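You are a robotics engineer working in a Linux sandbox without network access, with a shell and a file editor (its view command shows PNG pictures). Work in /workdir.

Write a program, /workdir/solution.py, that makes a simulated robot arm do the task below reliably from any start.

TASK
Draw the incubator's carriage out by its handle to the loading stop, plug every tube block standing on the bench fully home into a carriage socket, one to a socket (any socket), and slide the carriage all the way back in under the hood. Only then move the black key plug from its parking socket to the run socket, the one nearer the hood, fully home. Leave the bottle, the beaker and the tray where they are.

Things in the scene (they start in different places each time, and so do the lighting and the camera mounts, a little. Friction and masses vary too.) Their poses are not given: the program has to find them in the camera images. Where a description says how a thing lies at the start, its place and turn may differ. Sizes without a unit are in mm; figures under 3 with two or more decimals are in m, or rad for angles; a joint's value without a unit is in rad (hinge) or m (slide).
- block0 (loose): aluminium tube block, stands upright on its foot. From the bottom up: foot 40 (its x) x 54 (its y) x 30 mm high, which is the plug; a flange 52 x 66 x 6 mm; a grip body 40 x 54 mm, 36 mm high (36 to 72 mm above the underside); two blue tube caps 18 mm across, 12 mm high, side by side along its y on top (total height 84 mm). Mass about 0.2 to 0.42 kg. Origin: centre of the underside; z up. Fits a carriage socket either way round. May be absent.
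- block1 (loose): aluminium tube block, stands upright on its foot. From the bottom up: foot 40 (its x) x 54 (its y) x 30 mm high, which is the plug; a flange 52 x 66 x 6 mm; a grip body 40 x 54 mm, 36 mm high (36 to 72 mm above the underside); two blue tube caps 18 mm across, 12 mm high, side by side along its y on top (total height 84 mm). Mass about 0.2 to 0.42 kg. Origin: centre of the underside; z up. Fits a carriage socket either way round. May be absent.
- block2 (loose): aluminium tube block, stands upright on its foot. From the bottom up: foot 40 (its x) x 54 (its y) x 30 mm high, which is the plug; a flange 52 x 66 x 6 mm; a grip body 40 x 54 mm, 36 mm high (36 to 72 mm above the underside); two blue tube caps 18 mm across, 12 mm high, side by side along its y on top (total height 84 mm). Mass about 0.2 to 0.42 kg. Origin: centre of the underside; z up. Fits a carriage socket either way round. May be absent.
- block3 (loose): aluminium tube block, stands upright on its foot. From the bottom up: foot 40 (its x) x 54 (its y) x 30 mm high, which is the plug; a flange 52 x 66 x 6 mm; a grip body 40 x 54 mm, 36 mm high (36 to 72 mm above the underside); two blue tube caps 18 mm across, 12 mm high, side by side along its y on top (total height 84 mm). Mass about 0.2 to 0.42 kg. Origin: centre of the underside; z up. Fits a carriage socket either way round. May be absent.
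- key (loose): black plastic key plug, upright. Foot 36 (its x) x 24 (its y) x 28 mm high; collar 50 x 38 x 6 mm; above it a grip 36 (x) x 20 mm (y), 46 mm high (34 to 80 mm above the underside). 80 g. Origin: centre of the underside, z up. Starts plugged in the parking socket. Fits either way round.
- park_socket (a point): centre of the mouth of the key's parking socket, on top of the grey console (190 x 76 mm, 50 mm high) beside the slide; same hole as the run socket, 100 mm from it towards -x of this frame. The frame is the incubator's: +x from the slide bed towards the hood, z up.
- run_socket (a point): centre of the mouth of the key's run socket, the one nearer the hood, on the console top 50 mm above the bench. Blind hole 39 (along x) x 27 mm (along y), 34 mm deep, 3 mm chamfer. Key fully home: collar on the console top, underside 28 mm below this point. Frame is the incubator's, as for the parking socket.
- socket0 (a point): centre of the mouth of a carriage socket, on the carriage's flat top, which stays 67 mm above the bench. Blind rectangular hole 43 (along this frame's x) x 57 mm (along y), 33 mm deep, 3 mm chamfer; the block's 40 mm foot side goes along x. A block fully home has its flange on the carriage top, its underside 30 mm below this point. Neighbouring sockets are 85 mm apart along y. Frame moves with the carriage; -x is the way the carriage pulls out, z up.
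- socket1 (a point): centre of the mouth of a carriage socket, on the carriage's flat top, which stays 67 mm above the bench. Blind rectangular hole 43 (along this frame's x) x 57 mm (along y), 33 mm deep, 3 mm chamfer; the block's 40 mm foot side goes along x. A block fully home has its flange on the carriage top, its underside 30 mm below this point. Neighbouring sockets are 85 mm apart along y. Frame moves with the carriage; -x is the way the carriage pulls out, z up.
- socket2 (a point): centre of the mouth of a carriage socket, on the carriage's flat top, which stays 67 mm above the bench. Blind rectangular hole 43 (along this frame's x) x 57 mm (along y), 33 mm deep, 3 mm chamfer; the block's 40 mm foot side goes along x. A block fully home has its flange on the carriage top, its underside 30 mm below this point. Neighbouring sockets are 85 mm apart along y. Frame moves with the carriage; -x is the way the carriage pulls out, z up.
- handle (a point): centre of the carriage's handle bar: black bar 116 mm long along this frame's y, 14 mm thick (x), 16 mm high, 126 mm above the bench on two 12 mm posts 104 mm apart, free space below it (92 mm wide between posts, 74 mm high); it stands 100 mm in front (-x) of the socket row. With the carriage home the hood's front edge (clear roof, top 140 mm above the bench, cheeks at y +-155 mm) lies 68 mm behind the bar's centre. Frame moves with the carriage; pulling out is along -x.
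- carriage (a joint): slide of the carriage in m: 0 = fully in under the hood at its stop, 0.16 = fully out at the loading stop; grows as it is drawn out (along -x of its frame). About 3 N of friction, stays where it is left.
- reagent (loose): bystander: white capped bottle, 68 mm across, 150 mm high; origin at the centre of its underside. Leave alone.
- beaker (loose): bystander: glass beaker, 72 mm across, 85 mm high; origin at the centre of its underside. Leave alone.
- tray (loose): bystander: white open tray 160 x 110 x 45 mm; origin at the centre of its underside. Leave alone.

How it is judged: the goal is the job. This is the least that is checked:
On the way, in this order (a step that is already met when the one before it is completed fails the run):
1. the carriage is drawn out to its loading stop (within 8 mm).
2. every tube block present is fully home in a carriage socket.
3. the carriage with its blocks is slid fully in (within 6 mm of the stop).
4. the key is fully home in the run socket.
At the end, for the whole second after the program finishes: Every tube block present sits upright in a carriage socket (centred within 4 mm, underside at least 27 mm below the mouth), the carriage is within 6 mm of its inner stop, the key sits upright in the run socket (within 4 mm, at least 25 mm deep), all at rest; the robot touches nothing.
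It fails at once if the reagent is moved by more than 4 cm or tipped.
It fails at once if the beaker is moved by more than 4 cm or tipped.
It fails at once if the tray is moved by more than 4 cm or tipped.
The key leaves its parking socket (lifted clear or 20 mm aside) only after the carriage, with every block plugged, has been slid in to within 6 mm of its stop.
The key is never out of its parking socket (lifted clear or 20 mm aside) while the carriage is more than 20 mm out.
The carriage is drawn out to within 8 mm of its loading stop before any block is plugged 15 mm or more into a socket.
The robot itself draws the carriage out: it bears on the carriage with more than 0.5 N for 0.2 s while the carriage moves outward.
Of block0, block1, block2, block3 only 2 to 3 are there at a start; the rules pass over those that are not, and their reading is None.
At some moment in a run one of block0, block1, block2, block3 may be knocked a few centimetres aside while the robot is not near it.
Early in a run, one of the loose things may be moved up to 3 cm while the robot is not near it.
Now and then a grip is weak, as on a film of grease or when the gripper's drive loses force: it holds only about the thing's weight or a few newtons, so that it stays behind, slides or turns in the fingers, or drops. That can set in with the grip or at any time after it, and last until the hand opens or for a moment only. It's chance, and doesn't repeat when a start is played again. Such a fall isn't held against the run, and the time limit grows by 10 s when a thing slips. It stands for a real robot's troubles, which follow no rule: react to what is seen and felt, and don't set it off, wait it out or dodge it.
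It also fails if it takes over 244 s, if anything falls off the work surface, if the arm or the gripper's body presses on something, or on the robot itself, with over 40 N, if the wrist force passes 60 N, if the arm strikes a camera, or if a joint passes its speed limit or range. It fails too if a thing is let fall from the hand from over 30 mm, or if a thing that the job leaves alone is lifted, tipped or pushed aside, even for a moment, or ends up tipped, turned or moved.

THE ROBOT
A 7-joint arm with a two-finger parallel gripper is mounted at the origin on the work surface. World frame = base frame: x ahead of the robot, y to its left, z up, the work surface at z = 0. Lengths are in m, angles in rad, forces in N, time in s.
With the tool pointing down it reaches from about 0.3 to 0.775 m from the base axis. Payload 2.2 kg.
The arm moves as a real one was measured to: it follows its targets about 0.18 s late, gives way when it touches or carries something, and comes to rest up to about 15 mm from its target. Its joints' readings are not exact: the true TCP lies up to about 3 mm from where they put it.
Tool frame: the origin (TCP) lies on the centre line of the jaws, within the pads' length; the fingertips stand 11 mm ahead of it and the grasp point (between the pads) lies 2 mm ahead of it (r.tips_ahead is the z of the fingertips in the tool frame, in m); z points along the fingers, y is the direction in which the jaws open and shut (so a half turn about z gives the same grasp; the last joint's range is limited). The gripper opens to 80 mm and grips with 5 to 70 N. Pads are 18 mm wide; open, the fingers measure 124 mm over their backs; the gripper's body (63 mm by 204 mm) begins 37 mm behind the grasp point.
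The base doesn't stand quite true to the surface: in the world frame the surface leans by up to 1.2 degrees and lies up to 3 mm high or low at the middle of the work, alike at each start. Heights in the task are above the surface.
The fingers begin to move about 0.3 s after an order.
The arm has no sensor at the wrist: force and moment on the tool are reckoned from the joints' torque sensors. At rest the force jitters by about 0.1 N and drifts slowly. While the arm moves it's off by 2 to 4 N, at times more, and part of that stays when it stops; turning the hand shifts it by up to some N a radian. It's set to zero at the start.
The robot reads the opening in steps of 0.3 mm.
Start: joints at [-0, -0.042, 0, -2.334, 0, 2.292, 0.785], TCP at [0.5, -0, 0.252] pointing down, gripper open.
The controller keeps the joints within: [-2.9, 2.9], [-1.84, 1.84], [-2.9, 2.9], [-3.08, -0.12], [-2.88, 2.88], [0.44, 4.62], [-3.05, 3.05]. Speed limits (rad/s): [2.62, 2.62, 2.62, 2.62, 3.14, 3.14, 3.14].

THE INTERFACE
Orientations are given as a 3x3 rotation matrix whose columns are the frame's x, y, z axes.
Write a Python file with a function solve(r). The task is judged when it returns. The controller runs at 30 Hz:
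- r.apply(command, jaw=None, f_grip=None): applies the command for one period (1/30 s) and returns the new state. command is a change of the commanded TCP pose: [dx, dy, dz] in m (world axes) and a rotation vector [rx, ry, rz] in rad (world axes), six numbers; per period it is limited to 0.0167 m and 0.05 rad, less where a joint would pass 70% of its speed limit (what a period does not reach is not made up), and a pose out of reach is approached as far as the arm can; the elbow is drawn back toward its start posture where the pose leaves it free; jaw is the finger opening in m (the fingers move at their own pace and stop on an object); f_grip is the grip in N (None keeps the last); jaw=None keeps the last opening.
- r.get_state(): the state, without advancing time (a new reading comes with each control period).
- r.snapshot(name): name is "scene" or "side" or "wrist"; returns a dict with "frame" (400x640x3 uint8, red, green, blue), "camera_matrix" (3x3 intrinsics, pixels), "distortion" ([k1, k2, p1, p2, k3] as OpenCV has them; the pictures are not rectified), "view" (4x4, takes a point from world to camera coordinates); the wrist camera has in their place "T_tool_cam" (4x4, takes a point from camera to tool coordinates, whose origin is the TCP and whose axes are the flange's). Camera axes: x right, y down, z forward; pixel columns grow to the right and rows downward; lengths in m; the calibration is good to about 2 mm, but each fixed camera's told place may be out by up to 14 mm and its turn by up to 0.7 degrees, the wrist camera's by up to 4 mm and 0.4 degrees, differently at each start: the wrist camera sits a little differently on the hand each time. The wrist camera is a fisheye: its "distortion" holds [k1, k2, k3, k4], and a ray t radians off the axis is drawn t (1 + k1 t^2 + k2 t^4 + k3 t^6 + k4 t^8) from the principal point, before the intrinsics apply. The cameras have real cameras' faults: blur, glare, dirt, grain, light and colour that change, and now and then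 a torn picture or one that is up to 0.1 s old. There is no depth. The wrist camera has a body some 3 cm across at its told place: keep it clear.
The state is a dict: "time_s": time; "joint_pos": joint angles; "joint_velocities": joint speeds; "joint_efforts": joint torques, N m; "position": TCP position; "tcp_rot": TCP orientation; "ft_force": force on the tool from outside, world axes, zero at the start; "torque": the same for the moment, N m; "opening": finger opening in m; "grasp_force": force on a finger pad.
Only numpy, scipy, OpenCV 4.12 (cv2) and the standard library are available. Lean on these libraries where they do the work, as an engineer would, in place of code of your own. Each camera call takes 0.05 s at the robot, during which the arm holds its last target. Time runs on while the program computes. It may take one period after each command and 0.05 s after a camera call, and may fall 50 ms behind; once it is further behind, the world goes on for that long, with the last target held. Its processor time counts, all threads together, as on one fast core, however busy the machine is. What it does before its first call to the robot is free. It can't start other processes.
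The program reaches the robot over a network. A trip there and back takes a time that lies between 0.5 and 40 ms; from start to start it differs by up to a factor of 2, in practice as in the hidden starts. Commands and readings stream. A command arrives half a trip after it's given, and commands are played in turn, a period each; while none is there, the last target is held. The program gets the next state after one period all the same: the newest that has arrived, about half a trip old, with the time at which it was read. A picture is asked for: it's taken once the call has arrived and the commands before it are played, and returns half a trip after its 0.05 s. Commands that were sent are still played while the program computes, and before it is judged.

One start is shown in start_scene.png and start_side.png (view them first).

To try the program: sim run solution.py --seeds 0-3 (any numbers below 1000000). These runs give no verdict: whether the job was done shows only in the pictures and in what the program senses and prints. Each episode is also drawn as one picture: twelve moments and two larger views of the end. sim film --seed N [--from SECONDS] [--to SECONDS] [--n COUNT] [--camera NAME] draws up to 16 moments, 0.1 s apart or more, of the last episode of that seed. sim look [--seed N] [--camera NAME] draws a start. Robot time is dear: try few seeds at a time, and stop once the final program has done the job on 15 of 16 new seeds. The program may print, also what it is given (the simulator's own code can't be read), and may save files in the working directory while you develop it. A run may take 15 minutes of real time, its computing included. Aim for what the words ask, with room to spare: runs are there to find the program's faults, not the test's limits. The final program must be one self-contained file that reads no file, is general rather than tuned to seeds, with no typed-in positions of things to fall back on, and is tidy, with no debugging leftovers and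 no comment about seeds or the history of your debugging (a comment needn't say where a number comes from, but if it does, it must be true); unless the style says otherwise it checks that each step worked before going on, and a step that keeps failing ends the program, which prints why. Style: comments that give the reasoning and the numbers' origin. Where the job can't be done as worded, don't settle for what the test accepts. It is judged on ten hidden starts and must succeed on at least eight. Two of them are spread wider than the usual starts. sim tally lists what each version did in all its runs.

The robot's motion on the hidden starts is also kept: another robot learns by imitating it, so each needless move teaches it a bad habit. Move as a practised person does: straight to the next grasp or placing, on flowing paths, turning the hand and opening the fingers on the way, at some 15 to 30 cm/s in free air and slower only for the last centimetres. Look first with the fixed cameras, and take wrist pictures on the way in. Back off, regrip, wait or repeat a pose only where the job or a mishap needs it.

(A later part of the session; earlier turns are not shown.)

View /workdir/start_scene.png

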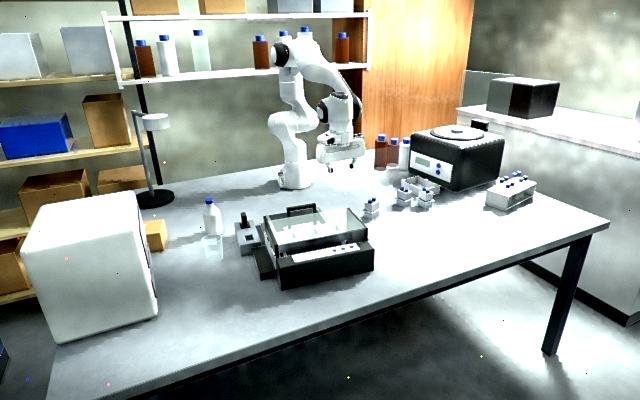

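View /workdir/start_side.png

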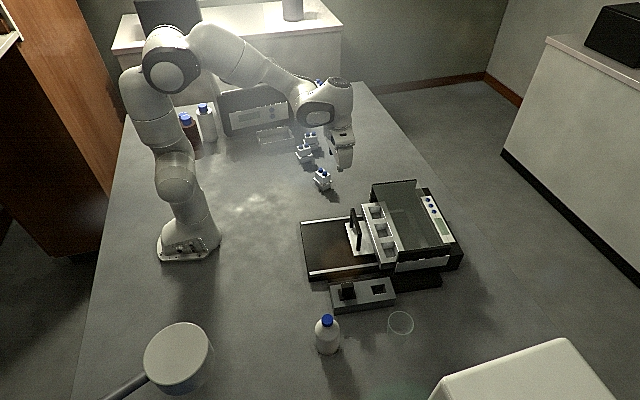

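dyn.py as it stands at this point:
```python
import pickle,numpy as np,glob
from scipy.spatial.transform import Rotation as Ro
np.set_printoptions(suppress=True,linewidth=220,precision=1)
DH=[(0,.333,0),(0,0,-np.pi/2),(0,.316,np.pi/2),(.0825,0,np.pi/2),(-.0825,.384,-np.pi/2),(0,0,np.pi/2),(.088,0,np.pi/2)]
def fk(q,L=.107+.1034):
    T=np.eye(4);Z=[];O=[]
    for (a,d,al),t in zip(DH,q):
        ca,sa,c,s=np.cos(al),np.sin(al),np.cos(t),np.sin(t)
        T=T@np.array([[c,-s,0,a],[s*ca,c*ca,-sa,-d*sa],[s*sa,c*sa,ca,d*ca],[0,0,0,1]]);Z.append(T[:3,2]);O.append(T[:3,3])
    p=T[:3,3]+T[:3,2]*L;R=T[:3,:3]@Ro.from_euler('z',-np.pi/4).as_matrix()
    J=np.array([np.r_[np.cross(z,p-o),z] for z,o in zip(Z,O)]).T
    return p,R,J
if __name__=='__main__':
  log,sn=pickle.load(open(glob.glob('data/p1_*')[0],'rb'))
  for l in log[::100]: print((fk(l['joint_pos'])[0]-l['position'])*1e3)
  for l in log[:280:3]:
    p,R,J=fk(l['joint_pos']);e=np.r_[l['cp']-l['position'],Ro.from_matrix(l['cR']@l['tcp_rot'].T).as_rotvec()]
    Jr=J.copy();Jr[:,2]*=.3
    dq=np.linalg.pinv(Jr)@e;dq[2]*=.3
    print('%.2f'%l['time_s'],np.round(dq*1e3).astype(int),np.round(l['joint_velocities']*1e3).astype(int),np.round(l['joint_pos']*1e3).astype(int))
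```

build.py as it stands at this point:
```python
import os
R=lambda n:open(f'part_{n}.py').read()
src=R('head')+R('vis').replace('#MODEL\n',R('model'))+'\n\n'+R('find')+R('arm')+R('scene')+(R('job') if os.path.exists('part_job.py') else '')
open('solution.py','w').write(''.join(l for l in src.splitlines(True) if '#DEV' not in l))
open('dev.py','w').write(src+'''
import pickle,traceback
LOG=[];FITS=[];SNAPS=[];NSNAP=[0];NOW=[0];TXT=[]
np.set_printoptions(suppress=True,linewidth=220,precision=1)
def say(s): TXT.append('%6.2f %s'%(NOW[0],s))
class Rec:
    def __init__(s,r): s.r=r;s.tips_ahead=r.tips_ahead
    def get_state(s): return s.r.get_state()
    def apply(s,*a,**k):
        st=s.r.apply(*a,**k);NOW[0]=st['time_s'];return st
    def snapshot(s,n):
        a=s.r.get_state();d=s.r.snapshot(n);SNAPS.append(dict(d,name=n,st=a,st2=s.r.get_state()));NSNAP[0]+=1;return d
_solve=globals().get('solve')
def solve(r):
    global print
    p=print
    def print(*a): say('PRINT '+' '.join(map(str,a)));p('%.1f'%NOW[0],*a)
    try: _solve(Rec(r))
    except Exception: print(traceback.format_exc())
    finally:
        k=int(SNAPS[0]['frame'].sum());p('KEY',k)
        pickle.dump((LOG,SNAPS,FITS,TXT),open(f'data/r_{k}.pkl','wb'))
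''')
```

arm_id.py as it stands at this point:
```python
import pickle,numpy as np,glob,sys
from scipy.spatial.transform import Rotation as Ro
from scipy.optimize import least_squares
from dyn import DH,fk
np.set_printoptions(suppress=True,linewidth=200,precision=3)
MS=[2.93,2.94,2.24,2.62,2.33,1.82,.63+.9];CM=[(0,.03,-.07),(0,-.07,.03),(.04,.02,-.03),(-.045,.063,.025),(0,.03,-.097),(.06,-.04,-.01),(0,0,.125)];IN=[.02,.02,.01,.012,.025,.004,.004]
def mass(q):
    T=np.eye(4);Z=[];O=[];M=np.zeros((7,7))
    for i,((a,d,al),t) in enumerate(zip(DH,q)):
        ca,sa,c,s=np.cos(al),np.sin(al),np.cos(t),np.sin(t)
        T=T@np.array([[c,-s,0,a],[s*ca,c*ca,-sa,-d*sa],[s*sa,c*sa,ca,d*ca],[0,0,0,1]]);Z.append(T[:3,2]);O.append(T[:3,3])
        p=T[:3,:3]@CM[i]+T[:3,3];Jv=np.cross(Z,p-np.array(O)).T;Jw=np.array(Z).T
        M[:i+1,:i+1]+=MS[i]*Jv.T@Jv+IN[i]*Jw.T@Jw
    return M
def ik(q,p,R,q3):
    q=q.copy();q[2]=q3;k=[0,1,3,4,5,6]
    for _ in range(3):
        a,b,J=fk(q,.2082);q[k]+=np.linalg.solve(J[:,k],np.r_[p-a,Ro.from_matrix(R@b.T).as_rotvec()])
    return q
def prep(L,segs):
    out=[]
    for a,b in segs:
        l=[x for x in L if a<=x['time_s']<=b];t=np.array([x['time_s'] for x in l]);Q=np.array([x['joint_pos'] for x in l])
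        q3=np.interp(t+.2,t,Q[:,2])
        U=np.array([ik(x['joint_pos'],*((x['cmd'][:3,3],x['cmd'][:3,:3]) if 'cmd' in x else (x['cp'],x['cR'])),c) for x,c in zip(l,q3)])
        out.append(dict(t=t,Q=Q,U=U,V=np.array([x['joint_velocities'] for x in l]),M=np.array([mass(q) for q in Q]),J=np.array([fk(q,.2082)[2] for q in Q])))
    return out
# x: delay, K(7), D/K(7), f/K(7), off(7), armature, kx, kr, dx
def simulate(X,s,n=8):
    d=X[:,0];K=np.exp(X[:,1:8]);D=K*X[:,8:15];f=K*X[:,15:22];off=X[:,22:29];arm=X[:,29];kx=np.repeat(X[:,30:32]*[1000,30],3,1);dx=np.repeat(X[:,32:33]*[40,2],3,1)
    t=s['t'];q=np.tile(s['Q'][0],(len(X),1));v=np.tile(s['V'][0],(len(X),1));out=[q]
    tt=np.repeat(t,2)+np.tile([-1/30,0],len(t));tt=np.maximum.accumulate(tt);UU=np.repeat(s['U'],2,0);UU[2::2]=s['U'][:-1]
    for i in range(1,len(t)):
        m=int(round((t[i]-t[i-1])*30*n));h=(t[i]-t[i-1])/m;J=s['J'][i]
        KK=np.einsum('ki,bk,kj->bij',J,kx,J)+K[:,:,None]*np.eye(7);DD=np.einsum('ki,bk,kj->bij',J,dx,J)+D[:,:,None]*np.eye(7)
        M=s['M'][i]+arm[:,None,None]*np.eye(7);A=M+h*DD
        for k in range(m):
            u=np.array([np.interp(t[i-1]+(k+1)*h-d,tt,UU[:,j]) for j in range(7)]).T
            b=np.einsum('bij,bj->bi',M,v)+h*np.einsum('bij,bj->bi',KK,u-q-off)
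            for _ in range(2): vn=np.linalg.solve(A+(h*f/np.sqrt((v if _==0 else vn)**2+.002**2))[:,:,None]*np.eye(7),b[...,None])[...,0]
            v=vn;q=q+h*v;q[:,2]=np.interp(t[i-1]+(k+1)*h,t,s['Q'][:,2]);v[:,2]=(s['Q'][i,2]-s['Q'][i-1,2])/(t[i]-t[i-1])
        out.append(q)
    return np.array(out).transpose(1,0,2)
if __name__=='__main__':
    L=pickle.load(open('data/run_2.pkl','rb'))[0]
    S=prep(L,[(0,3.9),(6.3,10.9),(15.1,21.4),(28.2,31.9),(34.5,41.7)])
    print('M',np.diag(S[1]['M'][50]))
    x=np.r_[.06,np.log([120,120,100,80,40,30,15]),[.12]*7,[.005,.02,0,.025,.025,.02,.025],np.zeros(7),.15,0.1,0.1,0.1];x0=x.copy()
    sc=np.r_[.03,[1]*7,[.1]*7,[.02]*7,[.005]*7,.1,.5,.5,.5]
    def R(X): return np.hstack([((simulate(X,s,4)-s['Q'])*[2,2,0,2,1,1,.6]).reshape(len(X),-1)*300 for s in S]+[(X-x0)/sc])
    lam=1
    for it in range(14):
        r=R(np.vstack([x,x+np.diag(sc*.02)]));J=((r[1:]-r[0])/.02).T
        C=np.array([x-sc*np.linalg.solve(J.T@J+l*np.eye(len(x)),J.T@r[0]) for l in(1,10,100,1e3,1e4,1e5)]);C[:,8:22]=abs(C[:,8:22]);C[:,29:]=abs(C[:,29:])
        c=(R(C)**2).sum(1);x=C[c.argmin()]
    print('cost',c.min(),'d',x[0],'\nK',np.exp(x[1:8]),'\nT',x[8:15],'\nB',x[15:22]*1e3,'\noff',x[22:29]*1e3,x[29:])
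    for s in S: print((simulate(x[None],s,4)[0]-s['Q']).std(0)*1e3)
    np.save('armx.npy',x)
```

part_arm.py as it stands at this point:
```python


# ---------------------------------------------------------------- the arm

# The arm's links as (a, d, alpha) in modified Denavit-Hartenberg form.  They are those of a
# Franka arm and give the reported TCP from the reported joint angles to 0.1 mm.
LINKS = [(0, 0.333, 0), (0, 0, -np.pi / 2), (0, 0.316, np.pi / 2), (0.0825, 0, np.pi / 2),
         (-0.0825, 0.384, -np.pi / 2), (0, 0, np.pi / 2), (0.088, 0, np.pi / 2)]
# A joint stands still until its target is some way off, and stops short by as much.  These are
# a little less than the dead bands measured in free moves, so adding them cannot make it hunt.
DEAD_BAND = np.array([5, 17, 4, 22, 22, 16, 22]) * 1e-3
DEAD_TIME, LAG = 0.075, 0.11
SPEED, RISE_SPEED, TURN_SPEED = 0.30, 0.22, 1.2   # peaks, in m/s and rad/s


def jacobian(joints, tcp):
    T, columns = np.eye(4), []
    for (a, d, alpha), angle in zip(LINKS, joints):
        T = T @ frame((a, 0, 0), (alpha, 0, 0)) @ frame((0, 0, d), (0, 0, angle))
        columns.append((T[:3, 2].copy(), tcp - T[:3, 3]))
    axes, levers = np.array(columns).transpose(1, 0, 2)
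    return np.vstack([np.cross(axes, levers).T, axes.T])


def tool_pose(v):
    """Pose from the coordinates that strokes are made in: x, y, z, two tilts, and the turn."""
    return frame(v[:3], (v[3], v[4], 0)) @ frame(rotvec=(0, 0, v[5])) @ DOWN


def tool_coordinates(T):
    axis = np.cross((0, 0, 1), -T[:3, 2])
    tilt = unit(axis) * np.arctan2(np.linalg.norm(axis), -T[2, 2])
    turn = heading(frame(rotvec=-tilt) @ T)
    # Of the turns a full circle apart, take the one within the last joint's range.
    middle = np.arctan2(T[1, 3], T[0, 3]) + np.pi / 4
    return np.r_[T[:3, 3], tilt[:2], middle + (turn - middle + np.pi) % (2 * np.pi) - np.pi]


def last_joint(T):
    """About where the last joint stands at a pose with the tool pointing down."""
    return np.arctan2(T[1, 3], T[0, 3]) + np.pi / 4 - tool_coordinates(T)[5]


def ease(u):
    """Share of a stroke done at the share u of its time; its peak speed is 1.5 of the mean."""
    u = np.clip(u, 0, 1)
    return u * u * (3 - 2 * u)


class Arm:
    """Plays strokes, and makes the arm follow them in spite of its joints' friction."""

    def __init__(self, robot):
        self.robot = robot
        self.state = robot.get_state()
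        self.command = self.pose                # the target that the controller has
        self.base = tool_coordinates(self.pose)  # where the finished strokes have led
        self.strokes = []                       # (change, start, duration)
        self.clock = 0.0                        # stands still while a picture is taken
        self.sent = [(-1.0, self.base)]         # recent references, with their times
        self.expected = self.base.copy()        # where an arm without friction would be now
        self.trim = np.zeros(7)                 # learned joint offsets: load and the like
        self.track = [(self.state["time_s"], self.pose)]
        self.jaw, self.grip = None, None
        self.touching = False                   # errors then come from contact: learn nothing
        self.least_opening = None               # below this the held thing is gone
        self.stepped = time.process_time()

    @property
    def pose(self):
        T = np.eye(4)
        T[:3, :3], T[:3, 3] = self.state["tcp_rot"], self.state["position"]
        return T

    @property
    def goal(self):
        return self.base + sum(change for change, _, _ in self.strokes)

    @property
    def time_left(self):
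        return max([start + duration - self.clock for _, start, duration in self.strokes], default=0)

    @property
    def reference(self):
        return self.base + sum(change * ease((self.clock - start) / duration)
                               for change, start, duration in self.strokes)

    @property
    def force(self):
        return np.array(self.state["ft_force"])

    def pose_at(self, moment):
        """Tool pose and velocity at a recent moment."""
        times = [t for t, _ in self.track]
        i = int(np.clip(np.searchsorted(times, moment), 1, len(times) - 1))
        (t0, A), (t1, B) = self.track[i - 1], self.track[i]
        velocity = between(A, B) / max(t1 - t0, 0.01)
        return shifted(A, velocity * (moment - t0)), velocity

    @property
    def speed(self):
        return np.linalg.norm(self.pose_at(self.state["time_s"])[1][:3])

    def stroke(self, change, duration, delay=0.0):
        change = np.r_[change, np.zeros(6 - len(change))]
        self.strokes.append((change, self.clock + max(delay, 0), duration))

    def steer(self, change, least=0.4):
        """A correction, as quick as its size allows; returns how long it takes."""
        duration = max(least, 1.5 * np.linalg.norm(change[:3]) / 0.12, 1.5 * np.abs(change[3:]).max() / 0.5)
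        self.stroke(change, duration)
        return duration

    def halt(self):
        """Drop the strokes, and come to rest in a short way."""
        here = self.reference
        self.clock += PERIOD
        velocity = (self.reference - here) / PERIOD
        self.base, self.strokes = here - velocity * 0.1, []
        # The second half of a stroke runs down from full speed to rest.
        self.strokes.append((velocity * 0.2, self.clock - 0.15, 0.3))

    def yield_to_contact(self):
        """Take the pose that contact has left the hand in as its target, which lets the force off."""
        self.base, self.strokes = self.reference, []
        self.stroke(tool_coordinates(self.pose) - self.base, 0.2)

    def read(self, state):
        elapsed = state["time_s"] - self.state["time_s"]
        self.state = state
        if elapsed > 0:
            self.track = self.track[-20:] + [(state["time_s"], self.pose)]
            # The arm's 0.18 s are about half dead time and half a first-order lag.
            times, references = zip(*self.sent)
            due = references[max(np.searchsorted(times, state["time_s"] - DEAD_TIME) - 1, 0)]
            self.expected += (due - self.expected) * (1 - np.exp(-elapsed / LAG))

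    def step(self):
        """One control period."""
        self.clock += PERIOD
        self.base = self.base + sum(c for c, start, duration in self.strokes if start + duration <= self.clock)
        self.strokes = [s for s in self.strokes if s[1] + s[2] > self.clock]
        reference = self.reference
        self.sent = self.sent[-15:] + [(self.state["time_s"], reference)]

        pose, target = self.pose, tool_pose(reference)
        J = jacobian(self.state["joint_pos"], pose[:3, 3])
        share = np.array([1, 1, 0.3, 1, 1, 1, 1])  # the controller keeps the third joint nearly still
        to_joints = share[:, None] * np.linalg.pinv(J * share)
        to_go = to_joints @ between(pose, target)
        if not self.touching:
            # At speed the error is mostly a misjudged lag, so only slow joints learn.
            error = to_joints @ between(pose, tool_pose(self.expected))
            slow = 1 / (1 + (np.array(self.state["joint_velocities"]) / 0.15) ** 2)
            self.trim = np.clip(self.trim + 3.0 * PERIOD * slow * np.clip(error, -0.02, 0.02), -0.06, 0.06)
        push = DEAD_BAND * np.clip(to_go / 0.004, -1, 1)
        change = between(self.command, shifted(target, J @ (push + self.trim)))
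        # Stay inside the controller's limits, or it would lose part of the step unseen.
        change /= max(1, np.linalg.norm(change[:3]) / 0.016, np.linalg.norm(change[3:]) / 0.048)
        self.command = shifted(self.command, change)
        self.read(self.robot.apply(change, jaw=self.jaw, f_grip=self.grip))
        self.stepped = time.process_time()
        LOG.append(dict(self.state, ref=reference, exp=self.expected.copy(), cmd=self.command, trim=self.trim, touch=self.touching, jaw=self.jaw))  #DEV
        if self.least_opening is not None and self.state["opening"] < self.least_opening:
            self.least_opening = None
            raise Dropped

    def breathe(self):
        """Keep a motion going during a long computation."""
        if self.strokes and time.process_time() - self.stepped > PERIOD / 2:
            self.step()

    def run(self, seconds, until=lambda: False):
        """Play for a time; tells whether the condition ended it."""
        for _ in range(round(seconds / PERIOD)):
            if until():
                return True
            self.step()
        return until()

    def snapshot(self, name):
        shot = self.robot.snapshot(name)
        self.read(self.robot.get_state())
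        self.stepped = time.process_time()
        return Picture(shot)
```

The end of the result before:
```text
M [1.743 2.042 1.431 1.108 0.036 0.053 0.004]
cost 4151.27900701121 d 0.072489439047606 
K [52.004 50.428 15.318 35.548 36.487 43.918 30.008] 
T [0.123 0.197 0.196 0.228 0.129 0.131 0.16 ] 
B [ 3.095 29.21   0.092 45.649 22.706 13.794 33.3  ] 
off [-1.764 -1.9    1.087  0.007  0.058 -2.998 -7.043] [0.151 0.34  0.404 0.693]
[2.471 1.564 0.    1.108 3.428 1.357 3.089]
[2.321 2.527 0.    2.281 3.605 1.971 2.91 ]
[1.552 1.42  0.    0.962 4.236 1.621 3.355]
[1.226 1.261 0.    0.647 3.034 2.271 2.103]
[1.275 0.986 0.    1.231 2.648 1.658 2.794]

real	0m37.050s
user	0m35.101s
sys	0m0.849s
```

```bash
cd /workdir; cat > arm_id2.py <<'E'
from arm_id import *
Q0=np.array([0,-.042,0,-2.334,0,2.292,.785])
def ikstep(u,p,R,al):
    for it in range(2):
        a,b,J=fk(u,.2082);Ji=np.linalg.pinv(J);u=u+Ji@np.r_[p-a,Ro.from_matrix(R@b.T).as_rotvec()]+(al*(np.eye(7)-Ji@J)@(Q0-u) if it==0 else 0)
    return u
def cmds(L,al):
    u=Q0.copy();U=[]
    for x in L: u=ikstep(u,*((x['cmd'][:3,3],x['cmd'][:3,:3]) if 'cmd' in x else (x['cp'],x['cR'])),al);U.append(u)
    return np.array(U)
KQ=np.array([40,30,50,25,35,25,10.])
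# x: delay, D(7), f(7), off(7), armature, mass scale, kx, kr, dx, dr, logK(7)
def sim2(X,s,n=4):
    d=X[:,0];D=X[:,1:8];f=X[:,8:15];off=X[:,15:22];arm=X[:,22];ms=X[:,23];kx=np.repeat(X[:,24:26],3,1);dx=np.repeat(X[:,26:28],3,1);K=KQ*np.exp(X[:,28:35])
    t=s['t'];q=np.tile(s['Q'][0],(len(X),1));v=np.tile(s['V'][0],(len(X),1));out=[q]
    tt=np.repeat(t,2)+np.tile([-1/30,0],len(t));tt=np.maximum.accumulate(tt);UU=np.repeat(s['U'],2,0);UU[2::2]=s['U'][:-1]
    for i in range(1,len(t)):
        m=int(round((t[i]-t[i-1])*30*n));h=(t[i]-t[i-1])/m;J=s['J'][i]
        KK=np.einsum('ki,bk,kj->bij',J,kx,J)+K[:,:,None]*np.eye(7);DD=np.einsum('ki,bk,kj->bij',J,dx,J)+D[:,:,None]*np.eye(7)
        M=s['M'][i]*ms[:,None,None]+arm[:,None,None]*np.eye(7);A=M+h*DD
        for k in range(m):
            u=np.array([np.interp(t[i-1]+(k+1)*h-d,tt,UU[:,j]) for j in range(7)]).T
            b=np.einsum('bij,bj->bi',M,v)+h*(np.einsum('bij,bj->bi',KK,u-q)-off);vn=v
            for _ in range(3): vn=np.linalg.solve(A+(h*f/np.sqrt(vn**2+.001**2))[:,:,None]*np.eye(7),b[...,None])[...,0]
            v=vn;q=q+h*v
        out.append(q)
    return np.array(out).transpose(1,0,2)
if __name__=='__main__':
  L=pickle.load(open('data/run_2.pkl','rb'))[0];P=[l for l in pickle.load(open(glob.glob('data/p1_*')[0],'rb'))[0] if l['time_s']<9.8]
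  t=np.array([l['time_s'] for l in L]);Q=np.array([l['joint_pos'] for l in L]);best=[]
  for al in(.01,.02,.033,.05,.08,.12):
    U=cmds(L,al);best.append((np.std(np.interp(t-.2,t,U[:,2])-Q[:,2]),al))
  print(best);al=min(best)[1]
  for LL,segs in ((L,[(0,3.9),(6.3,10.9),(15.1,21.4),(28.2,31.9),(34.5,41.7)]),(P,[(0,9.8)])):
    U=cmds(LL,al);t=np.array([l['time_s'] for l in LL]);S=prep(LL,segs)
    for s in S: s['U']=U[np.isin(t,s['t'])]
    x=np.r_[.07,[4,6,5,5,3,2,1],[.3,1,.3,1.2,.8,.4,.5],np.zeros(7),.15,1,400,15,37,2,np.zeros(7)];x0=x.copy()
    sc=np.r_[.03,[1]*7,[.5]*7,[.2]*7,.1,.2,30,2,5,1,[.03]*7]
    def R(X): return np.hstack([(np.einsum('tij,btj->bti',s['J'],sim2(X,s)-s['Q'])*[1,1,1,.2,.2,.1]).reshape(len(X),-1)*500 for s in S]+[((sim2(X,S[0])-S[0]['Q'])*20).reshape(len(X),-1),(X-x0)/sc*2])
    for it in range(10):
        r=R(np.vstack([x,x+np.diag(sc*.03)]));J=((r[1:]-r[0])/.03).T
        C=np.array([x-sc*np.linalg.solve(J.T@J+l*np.eye(len(x)),J.T@r[0]) for l in(1,10,100,1e3,1e4,1e5)]);C[:,1:15]=abs(C[:,1:15]);C[:,22:28]=abs(C[:,22:28])
        c=(R(C)**2).sum(1);x=C[c.argmin()]
    print('cost',c.min(),'d',x[0],'\nD',x[1:8],'\nf',x[8:15],'\noff',x[15:22],'\n',x[22:28],KQ*np.exp(x[28:]))
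    for s in S: print(np.einsum('tij,tj->ti',s['J'],sim2(x[None],s)[0]-s['Q']).std(0)*1e3)
    if LL is L: np.save('armx.npy',np.r_[x,al])
E
export OPENBLAS_NUM_THREADS=1; time python3 arm_id2.py
```

```text
[(np.float64(0.1655873814347427), 0.01), (np.float64(0.164351187285093), 0.02), (np.float64(0.16402003036136673), 0.033), (np.float64(0.16410742630310232), 0.05), (np.float64(0.1642245292840169), 0.08), (np.float64(0.16416723591283236), 0.12)]
cost 26898.65620828619 d 0.057883734306253966 
D [6.856 3.654 8.392 5.342 4.07  3.352 1.613] 
f [0.413 1.06  0.287 0.531 0.569 0.256 0.325] 
off [-0.085  1.19   0.311 -0.493 -0.412 -0.859 -0.128] 
 [ 0.118  0.159 47.451 18.936  0.012  3.681] [39.773 31.349 47.565 24.625 34.591 25.197 10.017]
[1.165 1.829 3.285 2.823 6.682 6.403]
[ 5.339  2.931  9.788  6.757 25.76  13.069]
[ 3.423  2.322  6.041  9.474 18.726  5.125]
[ 4.907  1.992  9.15   6.948 29.215  9.861]
[2.063 1.986 3.838 6.249 8.92  8.14 ]
cost 2093.546157561317 d 0.06362322759320058 
D [4.382 5.777 4.383 6.291 3.284 1.515 1.643] 
f [0.735 1.131 0.435 1.229 1.466 0.541 0.526] 
off [ 1.068 -0.257 -1.541  0.029  0.066  0.03  -0.185] 
 [  0.051   0.992 341.526  15.311  37.896   2.358] [38.946 30.129 46.961 24.849 35.024 25.435  9.975]
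[0.679 0.988 0.484 5.694 3.292 5.382]

real	1m25.607s
user	1m24.548s
sys	0m0.208s
```

```bash
cd /workdir; python3 - <<'E'
s=open('arm_id2.py').read()
s=s.replace("            v=vn;q=q+h*v\n","            v=vn;v[:,2]=(s['Q'][i,2]-s['Q'][i-1,2])/(t[i]-t[i-1]);q=q+h*v\n")
s=s.replace("for _ in range(3): vn=np.linalg.solve(A+","b[:,2]=1e4*(s['Q'][i,2]-s['Q'][i-1,2])/(t[i]-t[i-1]);A[:,2,2]=1e4\n            for _ in range(3): vn=np.linalg.solve(A+")
a=s.index("  t=np.array([l['time_s'] for l in L]);Q=");b=s.index("  for LL,segs")
s=s[:a]+"  al=0\n"+s[b:]
s=s.replace("U=cmds(LL,al);","").replace("    for s in S: s['U']=U[np.isin(t,s['t'])]\n","")
open('arm_id2.py','w').write(s)
E
export OPENBLAS_NUM_THREADS=1; time python3 arm_id2.py
```

```text
cost 521.8527351618662 d 0.07972277921272933 
D [4.838 5.784 5.    5.565 2.88  3.608 1.385] 
f [0.447 0.982 0.298 1.311 0.943 0.404 0.536] 
off [-0.25  -0.171  0.     0.059 -0.043 -0.061 -0.171] 
 [  0.028   0.854 331.279  15.235  31.221   2.142] [40.004 30.108 50.    24.807 34.824 25.612 10.013]
[0.5   1.066 0.363 1.913 2.155 1.459]
[0.901 0.886 0.523 1.728 1.885 1.3  ]
[0.759 0.638 0.554 1.494 3.395 1.484]
[0.586 1.224 0.498 1.581 1.922 1.187]
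[0.841 0.798 0.365 1.604 2.731 1.418]
cost 136.28677111286544 d 0.07389960816947895 
D [3.333 5.659 5.    5.715 3.034 1.655 1.689] 
f [0.32  1.077 0.3   1.203 1.296 0.549 0.598] 
off [-0.157 -0.257  0.     0.037  0.069  0.015 -0.168] 
 [  0.082   0.835 338.927  16.503  38.561   2.115] [40.106 30.072 50.    24.918 34.926 25.274  9.993]
[0.514 0.724 0.352 0.83  2.313 2.099]

real	1m1.175s
user	0m59.715s
sys	0m0.411s
```

```bash
cd /workdir; python3 - <<'E'
import pickle,numpy as np
from arm_id import *
from scipy.optimize import nnls
L=pickle.load(open('data/run_2.pkl','rb'))[0][::20];A=[];b=[];k=[0,1,3,4,5,6]
for l in L:
    q=l['joint_pos'];T=np.eye(4);Z=[];O=[]
    for (a,d,al),t in zip(DH,q):
        ca,sa,c,s=np.cos(al),np.sin(al),np.cos(t),np.sin(t)
        T=T@np.array([[c,-s,0,a],[s*ca,c*ca,-sa,-d*sa],[s*sa,c*sa,ca,d*ca],[0,0,0,1]]);Z.append(T[:3,2]);O.append(T[:3,3])
    cols=[]
    for p,n in((O[3],3),(O[4],4),((O[6]+l['position'])/2,7)):
        J=np.cross(Z,p-np.array(O)).T;J[:,n:]=0;cols.append((J.T@J)[np.ix_(k,k)].ravel())
    cols.append(np.eye(6).ravel());A.append(np.array(cols).T);b.append((mass(q)*.85+.05*np.eye(7))[np.ix_(k,k)].ravel())
A=np.vstack(A);b=np.concatenate(b);x,r=nnls(A,b);print(x,r/np.linalg.norm(b))
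E
cat > part_arm.py <<'E'


# ---------------------------------------------------------------- the arm

# The arm's links as (a, d, alpha) in modified Denavit-Hartenberg form.  They are those of a
# Franka arm and give the reported TCP from the reported joint angles to 0.1 mm.
LINKS = [(0, 0.333, 0), (0, 0, -np.pi / 2), (0, 0.316, np.pi / 2), (0.0825, 0, np.pi / 2),
         (-0.0825, 0.384, -np.pi / 2), (0, 0, np.pi / 2), (0.088, 0, np.pi / 2)]
# The arm hangs on its target by springs and dampers, in the joints and at the tool, and its
# joints have dry friction.  These values were fitted to logged free moves, which they predict
# to about 1 mm.  The third joint hardly moves with the tool pointing down and is left out.
JOINTS = [0, 1, 3, 4, 5, 6]
JOINT_SPRING, TOOL_SPRING = np.array([40, 30, 25, 35, 25, 10]), np.repeat([335, 15.5], 3)
JOINT_DAMPER, TOOL_DAMPER = np.array([4.3, 5.7, 5.6, 3.0, 2.5, 1.5]), np.repeat([34, 2.1], 3)
FRICTION = np.array([0.38, 1.0, 1.25, 1.0, 0.45, 0.55])   # N m
TORQUE_BIAS = np.array([-0.2, -0.2, 0.05, 0, 0, -0.17])   # N m
MASSES, ROTOR = (4.7, 3.4, 1.5), 0.06                     # kg at elbow, wrist, hand; kg m^2
DEAD_TIME = 0.085                                         # s
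JOINT_SPEED = 0.65 * np.array([2.62, 2.62, 2.62, 3.14, 3.14, 3.14])  # the controller cuts at 0.7
SPEED, RISE_SPEED, TURN_SPEED = 0.31, 0.24, 1.3           # peaks, in m/s and rad/s
GAIN=[0.9,0.5,2.5,600.]  #DEV


def arm_model(joints, tcp):
    """Jacobian of the tool, and the mass matrix."""
    T, frames = np.eye(4), []
    for (a, d, alpha), angle in zip(LINKS, joints):
        T = T @ frame((a, 0, 0), (alpha, 0, 0)) @ frame((0, 0, d), (0, 0, angle))
        frames.append(T)
    axes, origins = np.array(frames)[JOINTS, :3, 2], np.array(frames)[JOINTS, :3, 3]
    mass = ROTOR * np.eye(6)
    for m, at, moved_by in zip(MASSES, (origins[2], origins[3], (origins[5] + tcp) / 2), (2, 3, 6)):
        lever = np.cross(axes, at - origins) * (np.arange(6) < moved_by)[:, None]
        mass += m * lever @ lever.T
    return np.vstack([np.cross(axes, tcp - origins).T, axes.T]), mass


def tool_pose(v):
    """Pose from the coordinates that strokes are made in: x, y, z, two tilts, and the turn."""
    return frame(v[:3], (v[3], v[4], 0)) @ frame(rotvec=(0, 0, v[5])) @ DOWN


def tool_coordinates(T):
    axis = np.cross((0, 0, 1), -T[:3, 2])
    tilt = unit(axis) * np.arctan2(np.linalg.norm(axis), -T[2, 2])
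    turn = heading(frame(rotvec=-tilt) @ T)
    # Of the turns a full circle apart, take the one within the last joint's range.
    middle = np.arctan2(T[1, 3], T[0, 3]) + np.pi / 4
    return np.r_[T[:3, 3], tilt[:2], middle + (turn - middle + np.pi) % (2 * np.pi) - np.pi]


def last_joint(T):
    """About where the last joint stands at a pose with the tool pointing down."""
    return np.arctan2(T[1, 3], T[0, 3]) + np.pi / 4 - tool_coordinates(T)[5]


def ease(u):
    """Share of a minimum-jerk stroke done at the share u of its time."""
    u = np.clip(u, 0, 1)
    return u ** 3 * (10 - 15 * u + 6 * u * u)


def stroke_time(distance, peak_speed, least=0.0):
    """A minimum-jerk stroke peaks at 1.875 times its mean speed."""
    return max(least, 1.875 * distance / peak_speed)


class Arm:
    """Plays strokes, and leads the controller's target so that the arm follows them."""

    def __init__(self, robot):
        self.robot = robot
        self.state = robot.get_state()
        self.command = self.pose                 # the target that the controller has
        self.base = tool_coordinates(self.pose)  # where the finished strokes have led
        self.strokes = []                        # (change, start, duration)
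        self.clock = self.state["time_s"]
        self.track = [(self.clock, self.pose)]   # recent measured poses
        self.sliding = np.zeros(6)               # share of each joint's friction to push against
        self.trim = TORQUE_BIAS.copy()           # learned torque for all that the model lacks
        self.load = np.zeros(3)                  # force expected on the tool
        self.jaw, self.grip = None, None
        self.touching = False                    # errors then come from contact: don't fight them
        self.least_opening = None                # below this the held thing is gone
        self.stepped = time.process_time()

    @property
    def pose(self):
        T = np.eye(4)
        T[:3, :3], T[:3, 3] = self.state["tcp_rot"], self.state["position"]
        return T

    @property
    def force(self):
        return np.array(self.state["ft_force"])

    @property
    def goal(self):
        return self.base + sum(change for change, _, _ in self.strokes)

    @property
    def time_left(self):
        return max([0] + [start + duration - self.clock for _, start, duration in self.strokes])

    def reference(self, moment):
        return self.base + sum(change * ease((moment - start) / duration)
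                               for change, start, duration in self.strokes)

    @property
    def error(self):
        """From where the tool is to where it should be by now."""
        return between(self.pose, tool_pose(self.reference(self.state["time_s"] - DEAD_TIME)))

    def pose_at(self, moment):
        """Tool pose and velocity at a recent moment."""
        times = [t for t, _ in self.track]
        i = int(np.clip(np.searchsorted(times, moment), 1, len(times) - 1))
        (t0, A), (t1, B) = self.track[i - 1], self.track[i]
        velocity = between(A, B) / max(t1 - t0, 0.01)
        return shifted(A, velocity * (moment - t0)), velocity

    @property
    def speed(self):
        return np.linalg.norm(self.pose_at(self.state["time_s"])[1][:3])

    def stroke(self, change, duration, delay=0.0):
        change = np.r_[change, np.zeros(6 - len(change))]
        self.strokes.append((change, self.clock + max(delay, 0), duration))

    def steer(self, change, least=0.4):
        """A correction, as quick as its size allows; returns how long it takes."""
        duration = max(stroke_time(np.linalg.norm(change[:3]), 0.1, least),
                       stroke_time(np.abs(change[3:]).max(), 0.5))
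        self.stroke(change, duration)
        return duration

    def halt(self):
        """Drop the strokes, and come to rest in a short way."""
        here = self.reference(self.clock)
        velocity = (here - self.reference(self.clock - PERIOD)) / PERIOD
        # The second half of a stroke runs down from its peak speed to rest.
        change = velocity * 0.7 / 1.875
        self.base, self.strokes = here - change / 2, [(change, self.clock - 0.35, 0.7)]

    def yield_to_contact(self):
        """Aim at the pose that contact has left the hand in, which lets the force off."""
        self.base, self.strokes = tool_coordinates(self.pose), []
        self.sliding *= 0

    def read(self, state):
        if state["time_s"] > self.state["time_s"]:
            self.track = self.track[-20:] + [(state["time_s"], None)]
        self.state = state
        self.track[-1] = state["time_s"], self.pose
        self.stepped = time.process_time()

    def step(self):
        """One control period."""
        # The clock is the robot's, so the time that a picture takes is made up; a longer
        # stall only puts the strokes off.
        stall = max(self.state["time_s"] - self.clock - 0.1, 0)
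        self.clock = max(self.clock, self.state["time_s"]) + (0 if stall else 0)
        self.strokes = [(change, start + stall, duration) for change, start, duration in self.strokes]
        over = [s[1] + s[2] < self.clock - 0.2 for s in self.strokes]
        self.base = self.base + sum(s[0] for s in itertools.compress(self.strokes, over))
        self.strokes = [s for s, gone in zip(self.strokes, over) if not gone]
        self.clock += PERIOD

        J, mass = arm_model(self.state["joint_pos"], self.pose[:3, 3])
        before, target, after = (tool_pose(self.reference(self.clock + dt)) for dt in (-PERIOD, 0, PERIOD))
        came, goes, error = (np.linalg.solve(J, twist) for twist in
                             (between(before, target), between(target, after), self.error))
        spring = np.diag(JOINT_SPRING) + J.T @ (TOOL_SPRING[:, None] * J)
        damper = np.diag(JOINT_DAMPER) + J.T @ (TOOL_DAMPER[:, None] * J)
        # Friction turns round within a milliradian of planned travel, and for a joint that
        # stands in the wrong place it is turned round by the error.
        error = np.clip(error, -0.02, 0.02) * (not self.touching)
        self.sliding = np.clip(self.sliding + goes / 0.0005 + GAIN[3] * PERIOD * error, -1, 1)
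        self.trim = np.clip(self.trim + GAIN[2] * PERIOD * spring @ error, -3, 3)
        # A little less than the friction is made up for: more would make the arm hunt.
        torque = (mass @ (goes - came) / PERIOD ** 2 + damper @ (goes + came) / (2 * PERIOD)
                  + GAIN[0] * FRICTION * self.sliding + self.trim - J[:3].T @ self.load)
        lead = J @ (np.linalg.solve(spring, torque) + GAIN[1] * error)

        # Stay inside the controller's limits, or it would lose part of the step unseen.
        change = between(self.command, shifted(target, lead))
        change[:3] /= max(1, np.linalg.norm(change[:3]) / 0.0165)
        change[3:] /= max(1, np.linalg.norm(change[3:]) / 0.0495)
        change /= max(1, (np.abs(np.linalg.solve(J, change)) / (JOINT_SPEED * PERIOD)).max())
        self.command = shifted(self.command, change)
        self.read(self.robot.apply(change, jaw=self.jaw, f_grip=self.grip))
        LOG.append(dict(self.state, ref=self.reference(self.clock), exp=self.reference(self.state["time_s"] - DEAD_TIME), cmd=self.command, trim=self.trim/100, touch=self.touching, jaw=self.jaw))  #DEV
        if self.least_opening is not None and self.state["opening"] < self.least_opening:
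            self.least_opening = None
            raise Dropped

    def breathe(self):
        """Keep a motion going during a long computation."""
        if self.time_left and time.process_time() - self.stepped > PERIOD / 2:
            self.step()

    def run(self, seconds, until=lambda: False):
        """Play for a time; tells whether the condition ended it."""
        end = self.clock + seconds - PERIOD / 2
        while self.clock < end:
            if until():
                return True
            self.step()
        return until()

    def snapshot(self, name):
        shot = self.robot.snapshot(name)
        self.read(self.robot.get_state())
        return Picture(shot)
E
sed -i 's/ + (0 if stall else 0)//' part_arm.py
cat > armtest.py <<'E'
import dev,sys,pickle
from dev import *
import arm_id
from dyn import fk
class Fake:
    def __init__(s,fs=1,d=.075,load=0):
        s.q=np.array([0,-.042,0,-2.334,0,2.292,.785]);s.v=np.zeros(7);s.u=s.q.copy();s.t=0;s.h=[(-1,s.u)];s.fs=fs;s.d=d;s.F=np.zeros(3)
        p,R,_=fk(s.q,.2082);s.c=np.eye(4);s.c[:3,:3]=R;s.c[:3,3]=p
    def get_state(s):
        p,R,_=fk(s.q+np.random.randn(7)*3e-5,.2082);return dict(time_s=s.t,position=p,tcp_rot=R,joint_pos=s.q,joint_velocities=s.v,ft_force=s.F,opening=.08,grasp_force=0)
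    def adv(s):
        s.h=s.h[-8:]+[(s.t+1/30,s.u)];J=fk(s.q,.2082)[2];M=arm_id.mass(s.q)*.85+.05*np.eye(7);h=1/180
        K=np.diag([40,30,5000,25,35,25,10.])+J.T@np.diag([335]*3+[15.5]*3)@J;D=np.diag([4.8,5.8,500,5.6,2.9,3.2,1.4])+J.T@np.diag([32]*3+[2.1]*3)@J
        f=np.array([.42,1,.3,1.3,1,.45,.55])*s.fs;off=np.array([-.25,-.17,0,.06,-.04,-.06,-.17]);tt=[a for a,_ in s.h];U=np.array([a for _,a in s.h])
        for k in range(6):
            s.t+=h;u=np.array([np.interp(s.t-s.d,tt,U[:,j]) for j in range(7)]);b=M@s.v+h*(K@(u-s.q)-off+J[:3].T@s.F);vn=s.v
            for _ in range(4): vn=np.linalg.solve(M+h*D+np.diag(h*f/np.sqrt(vn**2+.0005**2)),b)
            s.v=vn;s.q=s.q+h*vn
    def apply(s,c,jaw=None,f_grip=None):
        s.c=shifted(s.c,c);s.u=arm_id.ik(s.u,s.c[:3,3],s.c[:3,:3],0);s.adv();return s.get_state()
def trial(**k):
    r=Fake(**k);a=Arm(r);LOG.clear();E=[]
    def snap(): r.adv();r.adv();a.read(r.get_state())
    for d,ld in (((-.05,.25,0,0,0,.9),-2),((0,-.35,0,0,0,-.9),0),((.1,.4,0,0,0,1.4),-4.2),((-.1,-.3,0,0,0,-1.4),0)):
        first=not E
        if not first: a.stroke((0,0,.1),.8)
        T=max(stroke_time(np.hypot(*d[:2]),.31),stroke_time(abs(d[5]),1.3));a.stroke(d,T,.35);a.stroke((0,0,-.13 if first else -.046),1.1,T-.65);a.stroke((0,0,-.014),1,a.time_left-.45)
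        a.run(T*.8);snap();a.run(a.time_left-.4);snap();n=len(LOG);a.steer(np.array([.001,-.001,0,0,0,.005]));a.stroke((0,0,-.04),1.1);a.run(1.4);n2=len(LOG);a.run(.5)
        e=np.array([l['position']-l['exp'][:3] for l in LOG[n:n2]]);E.append(np.r_[abs(e).max(0),abs(e[-1])]*1e3)
        r.F=np.array([0,0,ld]);a.load=np.array([0,0,-3.*(ld<0)])
    v=np.diff([l['position'] for l in LOG],axis=0)
    return np.array(E).max(0)
if __name__=='__main__':
  for g in ([.9,0,2,0],[.9,.5,2.5,0],[.9,.5,2.5,600],[.8,.5,2.5,300],[.8,1,3,300],[.9,.5,1.5,300],[.9,1,1.5,300],[.9,1,3,0]):
    GAIN[:]=g;print(g,*[trial(**k) for k in(dict(),dict(fs=.8,d=.06),dict(fs=1.2,d=.1))])
E
export OPENBLAS_NUM_THREADS=1; python3 build.py; time python3 armtest.py
```

```text
[4.625 2.523 2.134 0.059] 0.03661257573288385
[0.9, 0, 2, 0] [2.765 2.313 1.168 0.84  0.674 0.362] [4.51  1.804 1.727 1.174 0.481 0.884] [5.325 3.971 2.989 2.688 1.538 1.143]
[0.9, 0.5, 2.5, 0] [3.317 1.759 1.071 0.774 0.916 0.249] [4.29  1.144 1.481 0.901 0.631 0.078] [2.769 2.57  1.109 0.623 1.075 0.77 ]
[0.9, 0.5, 2.5, 600] [3.4   1.464 1.031 0.41  0.425 0.239] [2.564 1.047 1.382 0.271 0.179 0.093] [3.456 1.942 1.172 0.421 0.653 0.767]
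[0.8, 0.5, 2.5, 300] [2.967 1.413 1.135 0.306 0.92  0.205] [3.696 1.114 1.403 0.37  0.632 0.088] [2.446 1.917 1.116 0.492 0.803 0.713]
[0.8, 1, 3, 300] [3.627 2.97  1.296 0.29  0.261 0.506] [2.376 1.775 1.336 0.413 0.361 0.32 ] [6.213 3.739 2.593 0.542 0.188 2.317]
[0.9, 0.5, 1.5, 300] [2.039 1.359 0.956 0.546 0.943 0.175] [3.167 1.485 1.803 0.701 1.009 0.14 ] [2.458 2.232 1.037 0.424 0.201 0.786]
[0.9, 1, 1.5, 300] [2.629 2.085 1.191 0.407 0.879 0.319] [2.979 1.71  1.824 0.774 0.671 0.338] [3.893 2.703 1.602 0.353 0.471 0.965]
[0.9, 1, 3, 0] [4.208 3.218 1.237 0.665 0.249 0.511] [4.187 3.151 1.298 0.485 0.392 0.249] [6.479 4.052 2.705 0.949 0.162 2.391]

real	3m4.728s
user	3m2.854s
sys	0m0.527s
```

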